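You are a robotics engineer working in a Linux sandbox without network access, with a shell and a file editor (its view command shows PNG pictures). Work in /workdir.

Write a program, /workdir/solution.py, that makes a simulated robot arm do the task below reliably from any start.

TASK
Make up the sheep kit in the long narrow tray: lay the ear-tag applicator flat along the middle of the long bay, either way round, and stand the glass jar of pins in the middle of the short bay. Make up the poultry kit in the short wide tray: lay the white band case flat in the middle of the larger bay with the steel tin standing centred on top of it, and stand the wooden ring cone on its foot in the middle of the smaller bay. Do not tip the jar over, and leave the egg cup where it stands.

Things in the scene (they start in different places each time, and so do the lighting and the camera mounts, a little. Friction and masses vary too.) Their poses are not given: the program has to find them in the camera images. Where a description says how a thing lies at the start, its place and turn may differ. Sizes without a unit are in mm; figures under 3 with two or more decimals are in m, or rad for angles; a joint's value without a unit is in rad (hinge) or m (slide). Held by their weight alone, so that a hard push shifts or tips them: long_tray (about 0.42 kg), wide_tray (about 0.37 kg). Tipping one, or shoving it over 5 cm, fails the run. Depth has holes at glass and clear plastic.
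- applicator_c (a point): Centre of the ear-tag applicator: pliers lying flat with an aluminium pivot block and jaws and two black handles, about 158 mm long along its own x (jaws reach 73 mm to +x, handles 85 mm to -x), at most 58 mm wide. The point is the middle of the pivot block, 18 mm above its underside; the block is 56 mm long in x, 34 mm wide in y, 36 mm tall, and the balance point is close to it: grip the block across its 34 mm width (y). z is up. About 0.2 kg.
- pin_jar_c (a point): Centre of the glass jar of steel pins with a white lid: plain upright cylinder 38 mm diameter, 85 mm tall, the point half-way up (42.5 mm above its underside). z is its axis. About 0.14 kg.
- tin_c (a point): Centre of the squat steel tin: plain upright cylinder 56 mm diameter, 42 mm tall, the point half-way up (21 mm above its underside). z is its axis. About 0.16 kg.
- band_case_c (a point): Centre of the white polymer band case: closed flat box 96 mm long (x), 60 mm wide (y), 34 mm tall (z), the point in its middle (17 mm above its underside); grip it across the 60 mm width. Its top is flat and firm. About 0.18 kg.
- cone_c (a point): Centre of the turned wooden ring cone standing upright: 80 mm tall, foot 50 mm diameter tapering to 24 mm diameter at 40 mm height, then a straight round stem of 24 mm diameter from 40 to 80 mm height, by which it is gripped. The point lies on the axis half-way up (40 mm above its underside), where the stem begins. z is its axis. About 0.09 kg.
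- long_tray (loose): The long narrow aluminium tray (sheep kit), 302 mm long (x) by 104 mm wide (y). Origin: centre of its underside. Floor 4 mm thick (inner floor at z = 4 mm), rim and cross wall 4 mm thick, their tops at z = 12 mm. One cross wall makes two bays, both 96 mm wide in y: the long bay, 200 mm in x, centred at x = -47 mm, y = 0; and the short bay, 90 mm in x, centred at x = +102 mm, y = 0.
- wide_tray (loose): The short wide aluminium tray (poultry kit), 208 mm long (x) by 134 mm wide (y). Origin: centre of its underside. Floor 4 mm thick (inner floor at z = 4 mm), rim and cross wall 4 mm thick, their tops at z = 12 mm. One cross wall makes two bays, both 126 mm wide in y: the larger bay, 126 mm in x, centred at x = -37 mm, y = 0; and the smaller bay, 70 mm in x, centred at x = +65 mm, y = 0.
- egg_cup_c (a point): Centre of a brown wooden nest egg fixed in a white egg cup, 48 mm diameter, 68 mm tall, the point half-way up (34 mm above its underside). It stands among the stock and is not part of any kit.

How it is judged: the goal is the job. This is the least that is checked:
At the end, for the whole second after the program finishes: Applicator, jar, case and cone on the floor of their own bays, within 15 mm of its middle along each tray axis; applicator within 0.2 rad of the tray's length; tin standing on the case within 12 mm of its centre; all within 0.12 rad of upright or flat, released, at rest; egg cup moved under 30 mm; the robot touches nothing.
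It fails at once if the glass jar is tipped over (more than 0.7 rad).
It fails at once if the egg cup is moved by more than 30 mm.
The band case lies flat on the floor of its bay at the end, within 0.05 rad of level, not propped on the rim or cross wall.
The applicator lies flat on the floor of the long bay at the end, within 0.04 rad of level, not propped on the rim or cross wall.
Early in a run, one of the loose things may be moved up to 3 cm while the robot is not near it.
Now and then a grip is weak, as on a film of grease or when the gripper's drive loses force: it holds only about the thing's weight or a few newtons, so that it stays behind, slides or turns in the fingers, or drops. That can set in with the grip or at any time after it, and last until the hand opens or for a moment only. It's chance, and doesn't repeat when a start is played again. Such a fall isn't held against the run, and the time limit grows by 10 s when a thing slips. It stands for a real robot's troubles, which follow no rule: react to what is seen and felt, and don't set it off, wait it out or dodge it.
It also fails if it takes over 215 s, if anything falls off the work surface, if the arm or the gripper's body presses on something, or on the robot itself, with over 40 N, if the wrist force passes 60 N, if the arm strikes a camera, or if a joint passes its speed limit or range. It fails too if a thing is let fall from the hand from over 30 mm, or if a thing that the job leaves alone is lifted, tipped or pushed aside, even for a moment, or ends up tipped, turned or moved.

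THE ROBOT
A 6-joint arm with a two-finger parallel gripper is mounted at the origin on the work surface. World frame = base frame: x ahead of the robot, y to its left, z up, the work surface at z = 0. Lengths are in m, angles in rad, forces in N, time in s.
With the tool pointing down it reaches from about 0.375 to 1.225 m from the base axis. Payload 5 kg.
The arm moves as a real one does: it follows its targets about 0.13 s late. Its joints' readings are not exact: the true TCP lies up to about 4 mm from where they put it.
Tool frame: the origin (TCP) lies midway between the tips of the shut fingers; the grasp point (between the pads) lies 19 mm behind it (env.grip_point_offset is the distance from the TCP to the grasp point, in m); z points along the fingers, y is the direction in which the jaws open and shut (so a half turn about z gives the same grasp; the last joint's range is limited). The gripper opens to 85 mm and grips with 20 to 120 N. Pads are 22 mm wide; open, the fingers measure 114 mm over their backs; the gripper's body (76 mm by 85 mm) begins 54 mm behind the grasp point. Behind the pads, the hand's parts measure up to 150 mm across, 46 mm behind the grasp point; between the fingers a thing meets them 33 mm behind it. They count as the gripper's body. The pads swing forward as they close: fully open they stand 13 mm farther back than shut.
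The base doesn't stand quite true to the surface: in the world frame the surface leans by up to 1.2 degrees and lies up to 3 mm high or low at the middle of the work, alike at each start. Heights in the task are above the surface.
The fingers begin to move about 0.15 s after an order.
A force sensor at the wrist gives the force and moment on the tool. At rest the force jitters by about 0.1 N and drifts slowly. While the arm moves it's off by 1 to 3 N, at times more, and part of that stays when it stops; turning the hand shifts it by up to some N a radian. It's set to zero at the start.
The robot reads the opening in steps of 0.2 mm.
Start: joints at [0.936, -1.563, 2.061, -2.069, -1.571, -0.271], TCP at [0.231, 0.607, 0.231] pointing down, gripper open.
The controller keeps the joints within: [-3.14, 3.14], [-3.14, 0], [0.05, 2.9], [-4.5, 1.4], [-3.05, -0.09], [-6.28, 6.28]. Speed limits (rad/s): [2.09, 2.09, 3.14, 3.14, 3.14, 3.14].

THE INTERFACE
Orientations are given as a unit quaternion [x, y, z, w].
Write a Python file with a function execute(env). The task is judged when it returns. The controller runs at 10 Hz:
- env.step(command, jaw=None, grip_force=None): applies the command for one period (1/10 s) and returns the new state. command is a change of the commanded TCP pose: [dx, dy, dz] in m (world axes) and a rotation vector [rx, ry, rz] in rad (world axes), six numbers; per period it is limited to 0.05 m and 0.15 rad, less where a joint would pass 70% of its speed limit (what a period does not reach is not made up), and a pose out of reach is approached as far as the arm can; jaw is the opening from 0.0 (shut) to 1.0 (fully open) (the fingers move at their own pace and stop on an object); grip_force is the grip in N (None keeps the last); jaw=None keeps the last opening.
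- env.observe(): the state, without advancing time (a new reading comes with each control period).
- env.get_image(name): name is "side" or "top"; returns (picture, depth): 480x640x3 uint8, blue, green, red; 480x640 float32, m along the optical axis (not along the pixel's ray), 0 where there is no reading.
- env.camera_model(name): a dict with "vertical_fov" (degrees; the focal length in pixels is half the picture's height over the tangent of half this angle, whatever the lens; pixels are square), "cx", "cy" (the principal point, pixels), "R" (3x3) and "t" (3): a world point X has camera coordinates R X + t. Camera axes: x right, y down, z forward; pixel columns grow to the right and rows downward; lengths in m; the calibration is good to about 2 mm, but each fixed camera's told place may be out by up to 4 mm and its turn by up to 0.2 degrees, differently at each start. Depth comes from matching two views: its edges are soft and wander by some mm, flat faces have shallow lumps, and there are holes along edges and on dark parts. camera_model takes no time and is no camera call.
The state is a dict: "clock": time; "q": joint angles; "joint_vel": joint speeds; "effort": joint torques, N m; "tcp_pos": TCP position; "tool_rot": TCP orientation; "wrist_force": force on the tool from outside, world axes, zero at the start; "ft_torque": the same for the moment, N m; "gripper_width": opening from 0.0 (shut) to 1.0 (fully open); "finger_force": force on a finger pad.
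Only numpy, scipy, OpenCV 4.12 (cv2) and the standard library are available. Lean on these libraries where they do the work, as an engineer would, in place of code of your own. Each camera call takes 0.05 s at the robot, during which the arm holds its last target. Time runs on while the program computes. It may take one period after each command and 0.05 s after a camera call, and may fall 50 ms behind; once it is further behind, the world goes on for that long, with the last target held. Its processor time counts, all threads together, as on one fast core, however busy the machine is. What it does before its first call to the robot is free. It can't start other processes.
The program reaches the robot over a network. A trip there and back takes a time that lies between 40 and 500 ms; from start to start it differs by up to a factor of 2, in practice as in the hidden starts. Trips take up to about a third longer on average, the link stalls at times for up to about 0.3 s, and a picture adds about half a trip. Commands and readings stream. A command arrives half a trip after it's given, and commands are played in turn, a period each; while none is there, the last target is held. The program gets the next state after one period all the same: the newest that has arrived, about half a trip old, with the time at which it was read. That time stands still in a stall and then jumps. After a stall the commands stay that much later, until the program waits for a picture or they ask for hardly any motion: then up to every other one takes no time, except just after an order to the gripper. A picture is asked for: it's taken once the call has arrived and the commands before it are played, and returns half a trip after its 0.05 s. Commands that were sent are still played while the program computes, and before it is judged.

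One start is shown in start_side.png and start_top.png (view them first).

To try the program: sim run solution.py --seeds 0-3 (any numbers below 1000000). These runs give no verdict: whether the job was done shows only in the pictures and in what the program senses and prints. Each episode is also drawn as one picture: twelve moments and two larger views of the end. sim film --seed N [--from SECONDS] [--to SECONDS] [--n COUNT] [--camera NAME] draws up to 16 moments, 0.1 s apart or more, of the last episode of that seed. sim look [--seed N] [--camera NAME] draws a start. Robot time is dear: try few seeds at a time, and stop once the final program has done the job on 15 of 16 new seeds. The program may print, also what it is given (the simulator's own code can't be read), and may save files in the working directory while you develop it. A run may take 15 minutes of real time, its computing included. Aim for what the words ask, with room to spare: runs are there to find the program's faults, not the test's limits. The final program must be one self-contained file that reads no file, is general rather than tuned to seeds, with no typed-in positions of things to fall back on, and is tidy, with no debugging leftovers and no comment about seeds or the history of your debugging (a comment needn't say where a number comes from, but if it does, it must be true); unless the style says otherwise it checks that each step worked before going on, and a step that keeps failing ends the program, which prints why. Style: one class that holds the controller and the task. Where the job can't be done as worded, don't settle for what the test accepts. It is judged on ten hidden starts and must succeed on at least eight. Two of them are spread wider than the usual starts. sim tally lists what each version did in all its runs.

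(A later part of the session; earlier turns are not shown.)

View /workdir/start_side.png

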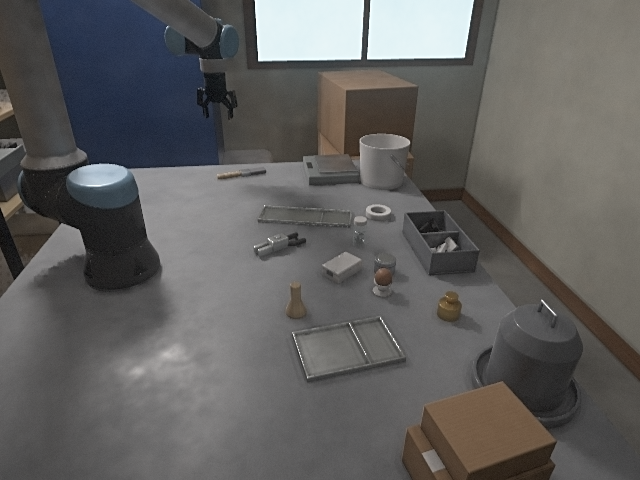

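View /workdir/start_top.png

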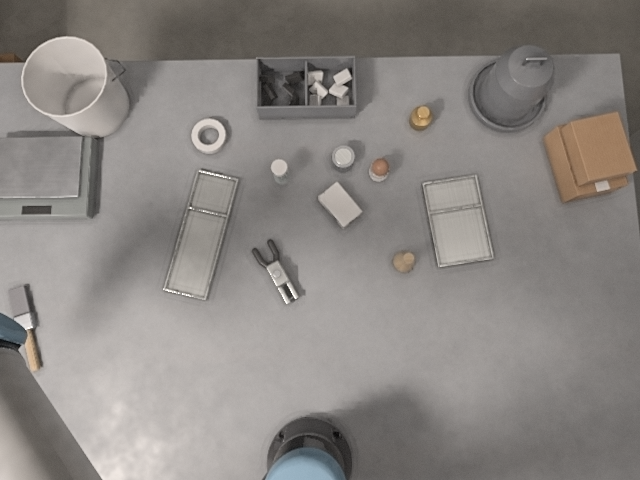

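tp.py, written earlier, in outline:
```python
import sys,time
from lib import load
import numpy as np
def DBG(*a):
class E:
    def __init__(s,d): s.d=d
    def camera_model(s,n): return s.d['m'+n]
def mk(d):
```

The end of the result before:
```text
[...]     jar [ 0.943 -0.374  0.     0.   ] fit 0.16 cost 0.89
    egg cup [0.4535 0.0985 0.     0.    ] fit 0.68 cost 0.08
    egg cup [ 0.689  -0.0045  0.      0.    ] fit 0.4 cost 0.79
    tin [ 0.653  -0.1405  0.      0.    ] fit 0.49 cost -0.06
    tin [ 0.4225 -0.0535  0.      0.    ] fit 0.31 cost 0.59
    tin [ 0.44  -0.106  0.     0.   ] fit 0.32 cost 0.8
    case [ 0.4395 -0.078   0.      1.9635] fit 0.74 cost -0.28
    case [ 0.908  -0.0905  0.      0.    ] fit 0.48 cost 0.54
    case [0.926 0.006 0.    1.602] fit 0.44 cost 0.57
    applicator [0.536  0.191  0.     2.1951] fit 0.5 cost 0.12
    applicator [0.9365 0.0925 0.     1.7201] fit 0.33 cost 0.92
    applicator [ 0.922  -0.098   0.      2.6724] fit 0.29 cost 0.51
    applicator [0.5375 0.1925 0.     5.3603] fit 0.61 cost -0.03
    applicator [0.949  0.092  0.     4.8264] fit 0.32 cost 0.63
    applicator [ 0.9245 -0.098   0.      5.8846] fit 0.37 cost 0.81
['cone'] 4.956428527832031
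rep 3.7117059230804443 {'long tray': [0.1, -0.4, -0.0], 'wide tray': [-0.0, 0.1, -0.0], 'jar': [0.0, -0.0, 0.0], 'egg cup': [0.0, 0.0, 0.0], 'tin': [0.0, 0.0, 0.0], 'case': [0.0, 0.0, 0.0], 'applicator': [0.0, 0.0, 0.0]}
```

View /workdir/o4.png

```bash
cd /workdir; python3 tp.py -v | grep -E "===|cone|egg" | head -150; cat > pr.py <<'E'
import tp,cProfile,cv2
cv2.setNumThreads(1)
tp.DBG=lambda *a:0
d=tp.load()[0]; k=tp.mk(d); k.interpret(*d['top'][0])
cProfile.run("k.interpret(*d['top'][0])",sort='tottime')
E
OPENBLAS_NUM_THREADS=1 python3 pr.py | head -25
```

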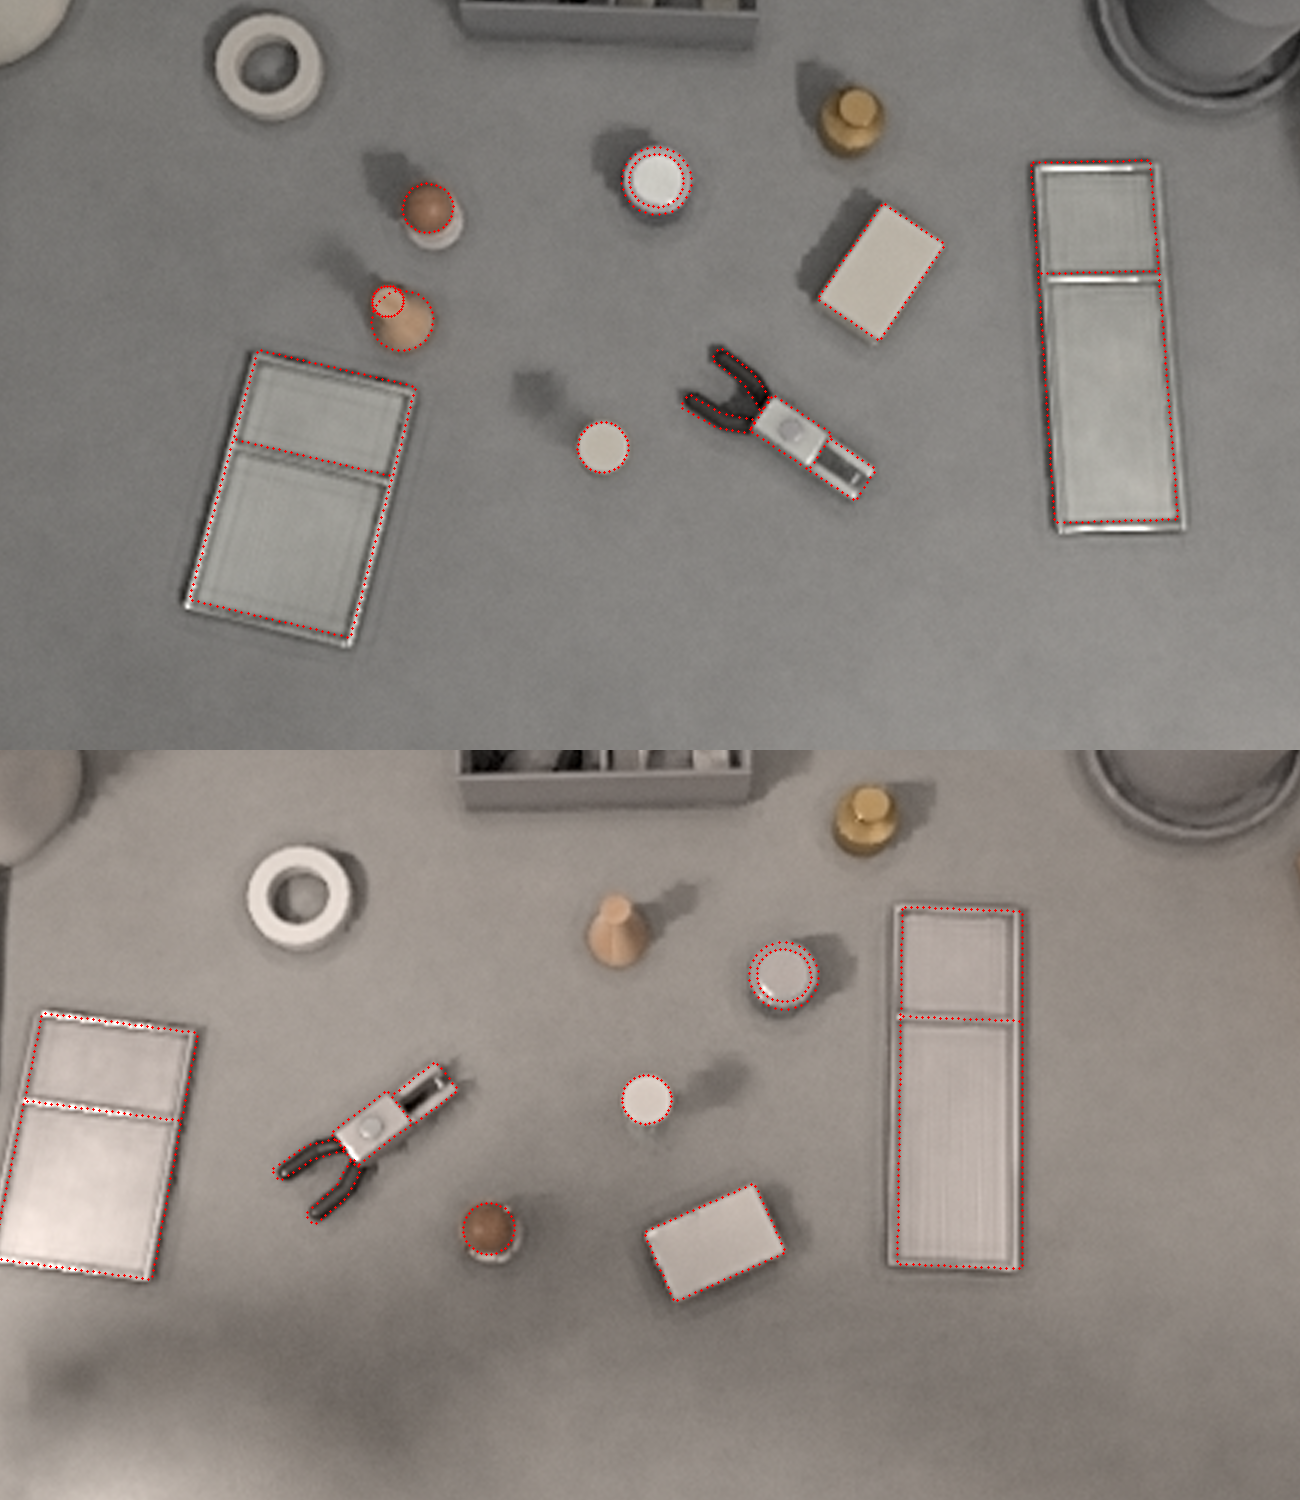

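```text
===== 0
       cone [0.648 0.159 0.    0.   ] [0.41 0.   0.03]
       cone [0.655 0.164 0.    0.   ] [0.33 0.   0.03]
    cone [0.655 0.164 0.    0.   ] fit 0.56 cost 0.08
       cone [ 0.609 -0.021  0.     0.   ] [0.47 0.01 0.09]
       cone [ 0.607 -0.027  0.     0.   ] [0.56 0.09 0.1 ]
    cone [ 0.607 -0.027  0.     0.   ] fit 0.39 cost 0.55
       egg cup [ 0.612 -0.021  0.     0.   ] [0.42 0.   0.08]
       egg cup [ 0.619  -0.0245  0.      0.    ] [0.28 0.   0.05]
    egg cup [ 0.619  -0.0245  0.      0.    ] fit 0.62 cost 0.03
       egg cup [ 0.753 -0.231  0.     0.   ] [0.55 0.   0.05]
       egg cup [ 0.7555 -0.229   0.      0.    ] [0.51 0.   0.05]
    egg cup [ 0.7555 -0.229   0.      0.    ] fit 0.56 cost 0.28
       egg cup [ 0.435 -0.075  0.     0.   ] [0.99 0.   0.45]
rep 3.4749202728271484 {'long tray': [-0.4, 0.1, -0.0], 'wide tray': [0.0, 0.0, 0.0], 'jar': [0.0, 0.0, 0.0], 'cone': [1.5, 0.0, 0.0], 'egg cup': [3.0, -0.0, 0.0], 'tin': [0.0, 0.0, 0.0], 'case': [0.0, 0.0, 0.0], 'applicator': [0.0, 0.0, 0.0]}
===== 1
       cone [0.699 0.099 0.    0.   ] [0.34 0.   0.04]
       cone [0.7    0.0975 0.     0.    ] [0.29 0.   0.04]
    cone [0.7    0.0975 0.     0.    ] fit 0.55 cost 0.06
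       cone [ 0.564 -0.138  0.     0.   ] [0.89 0.   0.33]
       egg cup [ 0.453 -0.132  0.     0.   ] [0.16 0.   0.07]
       egg cup [ 0.4525 -0.133   0.      0.    ] [0.2  0.   0.07]
    egg cup [ 0.4525 -0.133   0.      0.    ] fit 0.69 cost -0.07
       egg cup [ 0.783 -0.195  0.     0.   ] [0.42 0.   0.03]
       egg cup [ 0.7805 -0.196   0.      0.    ] [0.52 0.   0.03]
    egg cup [ 0.7805 -0.196   0.      0.    ] fit 0.57 cost 0.27
       egg cup [ 0.567 -0.138  0.     0.   ] [0.95 0.   0.45]
rep 3.2450127601623535 {'long tray': [0.1, -0.0, -0.3], 'wide tray': [-5.5, -0.5, 0.0], 'jar': [-1.5, 0.0, 0.0], 'cone': [0.0, 0.0, 0.0], 'egg cup': [0.0, 0.0, 0.0], 'tin': [0.0, 0.0, 0.0], 'case': [0.0, 0.0, 0.0], 'applicator': [0.0, 0.0, 0.0]}
===== 2
       cone [0.516 0.015 0.    0.   ] [0.35 0.   0.03]
       cone [0.516 0.013 0.    0.   ] [0.31 0.   0.02]
    cone [0.516 0.013 0.    0.   ] fit 0.59 cost 0.04
       cone [0.609 0.051 0.    0.   ] [0.86 0.   0.33]
       egg cup [0.582 0.138 0.    0.   ] [0.34 0.   0.07]
       egg cup [0.5835 0.1435 0.     0.    ] [0.24 0.   0.07]
    egg cup [0.5835 0.1435 0.     0.    ] fit 0.69 cost -0.03
       egg cup [ 0.789 -0.237  0.     0.   ] [0.47 0.   0.07]
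       egg cup [ 0.796  -0.2435  0.      0.    ] [0.53 0.   0.05]
    egg cup [ 0.796  -0.2435  0.      0.    ] fit 0.63 cost 0.25
       egg cup [ 0.486 -0.003  0.     0.   ] [0.98 0.   0.44]
rep 3.5716731548309326 {'long tray': [-0.1, 0.2, -6.6], 'wide tray': [0.3, -0.2, 0.0], 'jar': [0.0, 0.0, 0.0], 'cone': [0.0, -0.0, 0.0], 'egg cup': [0.5, 0.5, 0.0], 'tin': [0.0, 0.0, 0.0], 'case': [0.0, 0.0, 1.6], 'applicator': [0.0, 0.0, -5.9]}
===== 3
       cone [ 0.579 -0.192  0.     0.   ] [0.26 0.   0.04]
       cone [ 0.58   -0.1945  0.      0.    ] [0.23 0.   0.04]
    cone [ 0.58   -0.1945  0.      0.    ] fit 0.59 cost -0.03
       cone [ 0.459 -0.015  0.     0.   ] [0.43 0.   0.17]
       cone [ 0.466 -0.011  0.     0.   ] [0.63 0.   0.17]
    cone [ 0.466 -0.011  0.     0.   ] fit 0.49 cost 0.55
       cone [ 0.672 -0.12   0.     0.   ] [0.85 0.   0.33]
       egg cup [ 0.462 -0.015  0.     0.   ] [0.25 0.   0.02]
       egg cup [ 0.4665 -0.011   0.      0.    ] [0.32 0.   0.02]
    egg cup [ 0.4665 -0.011   0.      0.    ] fit 0.74 cost -0.03
       egg cup [ 0.762 -0.198  0.     0.   ] [0.5  0.   0.03]
       egg cup [ 0.761 -0.203  0.     0.   ] [0.46 0.   0.03]
    egg cup [ 0.761 -0.203  0.     0.   ] fit 0.55 cost 0.22
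       egg cup [ 0.546 -0.195  0.     0.   ] [0.92 0.   0.44]
rep 4.156397104263306 {'long tray': [-6.0, -0.5, 0.0], 'wide tray': [-0.1, -0.0, 0.0], 'jar': [0.0, 0.0, 0.0], 'cone': [0.0, 0.0, 0.0], 'egg cup': [0.0, 0.0, 0.0], 'tin': [0.0, 0.0, 0.0], 'case': [0.0, 0.0, 0.0], 'applicator': [3.0, -0.5, -66.9]}
===== 4
       cone [ 0.579 -0.129  0.     0.   ] [0.42 0.   0.02]
       cone [ 0.5835 -0.13    0.      0.    ] [0.26 0.   0.03]
    cone [ 0.5835 -0.13    0.      0.    ] fit 0.59 cost -0.0
       egg cup [ 0.681 -0.003  0.     0.   ] [0.46 0.   0.04]
       egg cup [ 0.6835 -0.002   0.      0.    ] [0.35 0.   0.04]
    egg cup [ 0.6835 -0.002   0.      0.    ] fit 0.68 cost 0.06
       egg cup [ 0.75  -0.219  0.     0.   ] [0.53 0.   0.07]
       egg cup [ 0.7495 -0.223   0.      0.    ] [0.47 0.   0.07]
    egg cup [ 0.7495 -0.223   0.      0.    ] fit 0.57 cost 0.26
       egg cup [0.453 0.018 0.    0.   ] [0.97 0.   0.45]
rep 2.878969192504883 {'long tray': [-0.7, 0.2, 0.3], 'wide tray': [-0.1, 0.1, 0.0], 'jar': [0.0, 0.0, 0.0], 'cone': [-0.5, 0.0, 0.0], 'egg cup': [0.0, 0.0, 0.0], 'tin': [0.0, 0.0, 0.0], 'case': [0.0, 0.0, 0.0], 'applicator': [0.0, 0.0, 0.0]}
===== 5
       cone [ 0.546 -0.195  0.     0.   ] [0.39 0.   0.06]
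       cone [ 0.5505 -0.201   0.      0.    ] [0.32 0.   0.07]
    cone [ 0.5505 -0.201   0.      0.    ] fit 0.55 cost 0.11
       cone [ 0.639 -0.093  0.     0.   ] [0.84 0.   0.33]
       egg cup [0.606 0.183 0.    0.   ] [0.53 0.   0.08]
       egg cup [0.613 0.182 0.    0.   ] [0.33 0.   0.07]
    egg cup [0.613 0.182 0.    0.   ] fit 0.68 cost 0.06
       egg cup [ 0.792 -0.243  0.     0.   ] [0.5  0.   0.06]
       egg cup [ 0.799  -0.2445  0.      0.    ] [0.33 0.   0.05]
    egg cup [ 0.799  -0.2445  0.      0.    ] fit 0.58 cost 0.09
       egg cup [ 0.519 -0.204  0.     0.   ] [0.91 0.   0.45]
rep 3.130263090133667 {'long tray': [0.0, -0.2, -0.3], 'wide tray': [0.0, 0.0, 0.0], 'jar': [0.0, -0.5, 0.0], 'cone': [0.0, 0.0, 0.0], 'egg cup': [1.5, 0.5, 0.0], 'tin': [0.0, 0.0, 0.0], 'case': [0.0, 0.0, 1.6], 'applicator': [0.0, 0.0, 0.0]}
===== 6
       cone [0.561 0.159 0.    0.   ] [0.47 0.   0.08]
       cone [0.5635 0.157  0.     0.    ] [0.49 0.   0.08]
    cone [0.5635 0.157  0.     0.    ] fit 0.51 cost 0.32
       cone [0.636 0.048 0.    0.   ] [0.82 0.   0.32]
       egg cup [0.696 0.129 0.    0.   ] [0.55 0.   0.07]
       egg cup [0.7025 0.132  0.     0.    ] [0.19 0.   0.07]
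    egg cup [0.7025 0.132  0.     0.    ] fit 0.6 cost -0.04
       egg cup [ 0.747 -0.219  0.     0.   ] [0.35 0.   0.01]
       egg cup [ 0.7445 -0.2195  0.      0.    ] [0.47 0.   0.01]
    egg cup [ 0.7445 -0.2195  0.      0.    ] fit 0.53 cost 0.22
       egg cup [0.531 0.138 0.    0.   ] [0.96 0.   0.44]
rep 3.441896915435791 {'long tray': [-0.1, 0.0, 0.0], 'wide tray': [0.2, 0.1, -0.0], 'jar': [3.0, 0.0, 0.0], 'cone': [0.0, 0.0, 0.0], 'egg cup': [0.0, 0.0, 0.0], 'tin': [0.0, 0.0, 0.0], 'case': [0.0, 0.0, 0.0], 'applicator': [-0.5, -1.0, -37.5]}
===== 7
       cone [ 0.642 -0.057  0.     0.   ] [0.27 0.   0.05]
       cone [ 0.6455 -0.058   0.      0.    ] [0.23 0.   0.07]
    cone [ 0.6455 -0.058   0.      0.    ] fit 0.58 cost 0.01
       cone [ 0.555 -0.108  0.     0.   ] [0.79 0.   0.33]
       egg cup [ 0.615 -0.171  0.     0.   ] [0.41 0.   0.09]
       egg cup [ 0.616  -0.1755  0.      0.    ] [0.37 0.   0.09]
    egg cup [ 0.616  -0.1755  0.      0.    ] fit 0.67 cost 0.13
       egg cup [ 0.765 -0.204  0.     0.   ] [0.55 0.   0.02]
       egg cup [ 0.772 -0.211  0.     0.   ] [0.52 0.   0.  ]
    egg cup [ 0.772 -0.211  0.     0.   ] fit 0.62 cost 0.21
       egg cup [ 0.558 -0.108  0.     0.   ] [0.92 0.   0.45]
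rep 3.614042043685913 {'long tray': [0.2, 0.0, 0.3], 'wide tray': [0.0, -0.0, -0.0], 'jar': [0.0, 0.0, 0.0], 'cone': [0.0, 0.0, 0.0], 'egg cup': [158.5, -35.5, 0.0], 'tin': [0.0, 0.0, 0.0], 'case': [0.0, 0.0, 0.0], 'applicator': [0.0, 0.0, 0.0]}
===== 8
       cone [0.564 0.159 0.    0.   ] [0.37 0.   0.01]
       cone [0.57  0.161 0.    0.   ] [0.27 0.   0.03]
    cone [0.57  0.161 0.    0.   ] fit 0.57 cost 0.01
       egg cup [0.648 0.135 0.    0.   ] [0.36 0.   0.05]
       egg cup [0.653  0.1385 0.     0.    ] [0.14 0.   0.05]
    egg cup [0.653  0.1385 0.     0.    ] fit 0.68 cost -0.15
       egg cup [ 0.441 -0.015  0.     0.   ] [0.99 0.   0.45]
       egg cup [0.537 0.147 0.    0.   ] [0.93 0.   0.44]
rep 3.332909345626831 {'long tray': [-0.2, -0.3, 0.0], 'wide tray': [-10.7, 2.5, 4.8], 'jar': [0.0, 0.0, 0.0], 'cone': [0.0, 0.5, 0.0], 'egg cup': [-1.0, 0.0, 0.0], 'tin': [0.0, 0.0, 0.0], 'case': [0.0, 0.0, 0.0], 'applicator': [0.5, 0.0, 0.0]}
===== 9
       cone [ 0.516 -0.036  0.     0.   ] [0.84 0.   0.33]
       cone [0.936 0.696 0.    0.   ] [1.   0.59 0.34]
       egg cup [0.45  0.099 0.    0.   ] [0.43 0.   0.09]
       egg cup [0.4535 0.0985 0.     0.    ] [0.33 0.   0.09]
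    egg cup [0.4535 0.0985 0.     0.    ] fit 0.68 cost 0.08
       egg cup [ 0.696 -0.006  0.     0.   ] [0.71 0.   0.16]
       egg cup [ 0.689  -0.0045  0.      0.    ] [0.82 0.01 0.15]
    egg cup [ 0.689  -0.0045  0.      0.    ] fit 0.4 cost 0.79
       egg cup [ 0.519 -0.036  0.     0.   ] [0.96 0.   0.45]
['cone'] 5.042517185211182
rep 3.499403238296509 {'long tray': [0.1, -0.4, -0.0], 'wide tray': [-0.0, 0.1, -0.0], 'jar': [0.0, -0.0, 0.0], 'egg cup': [0.0, 0.0, 0.0], 'tin': [0.0, 0.0, 0.0], 'case': [0.0, 0.0, 0.0], 'applicator': [0.0, 0.0, 0.0]}
         22529 function calls in 2.926 seconds

   Ordered by: internal time

   ncalls  tottime  percall  cumtime  percall filename:lineno(function)
       74    2.440    0.033    2.440    0.033 {filter2D}
      863    0.084    0.000    0.087    0.000 <string>:147(project)
       42    0.083    0.002    0.188    0.004 <string>:188(edge_scores)
       25    0.039    0.002    0.039    0.002 {warpPerspective}
        7    0.031    0.004    2.566    0.367 <string>:251(propose)
       70    0.025    0.000    0.025    0.000 {method 'argmax' of 'numpy.ndarray' objects}
       87    0.020    0.000    0.021    0.000 _shape_base_impl.py:676(dstack)
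       42    0.018    0.000    0.018    0.000 {remap}
        1    0.014    0.014    0.019    0.019 <string>:117(depth_points)
       68    0.014    0.000    0.014    0.000 {warpAffine}
      935    0.013    0.000    0.013    0.000 {method 'astype' of 'numpy.ndarray' objects}
      481    0.013    0.000    0.013    0.000 {method 'reduce' of 'numpy.ufunc' objects}
       40    0.009    0.000    0.052    0.001 <string>:282(misfit)
       46    0.009    0.000    0.032    0.001 <string>:178(render)
        2    0.008    0.004    0.146    0.073 <string>:211(find_tray)
       43    0.007    0.000    0.007    0.000 {GaussianBlur}
       28    0.006    0.000    0.048    0.002 <string>:258(<genexpr>)
       70    0.006    0.000    0.006    0.000 {Sobel}
        1    0.006    0.006    0.048    0.048 <string>:162(make_view)
        8    0.005    0.001    0.007    0.001 <string>:50(contour)
```

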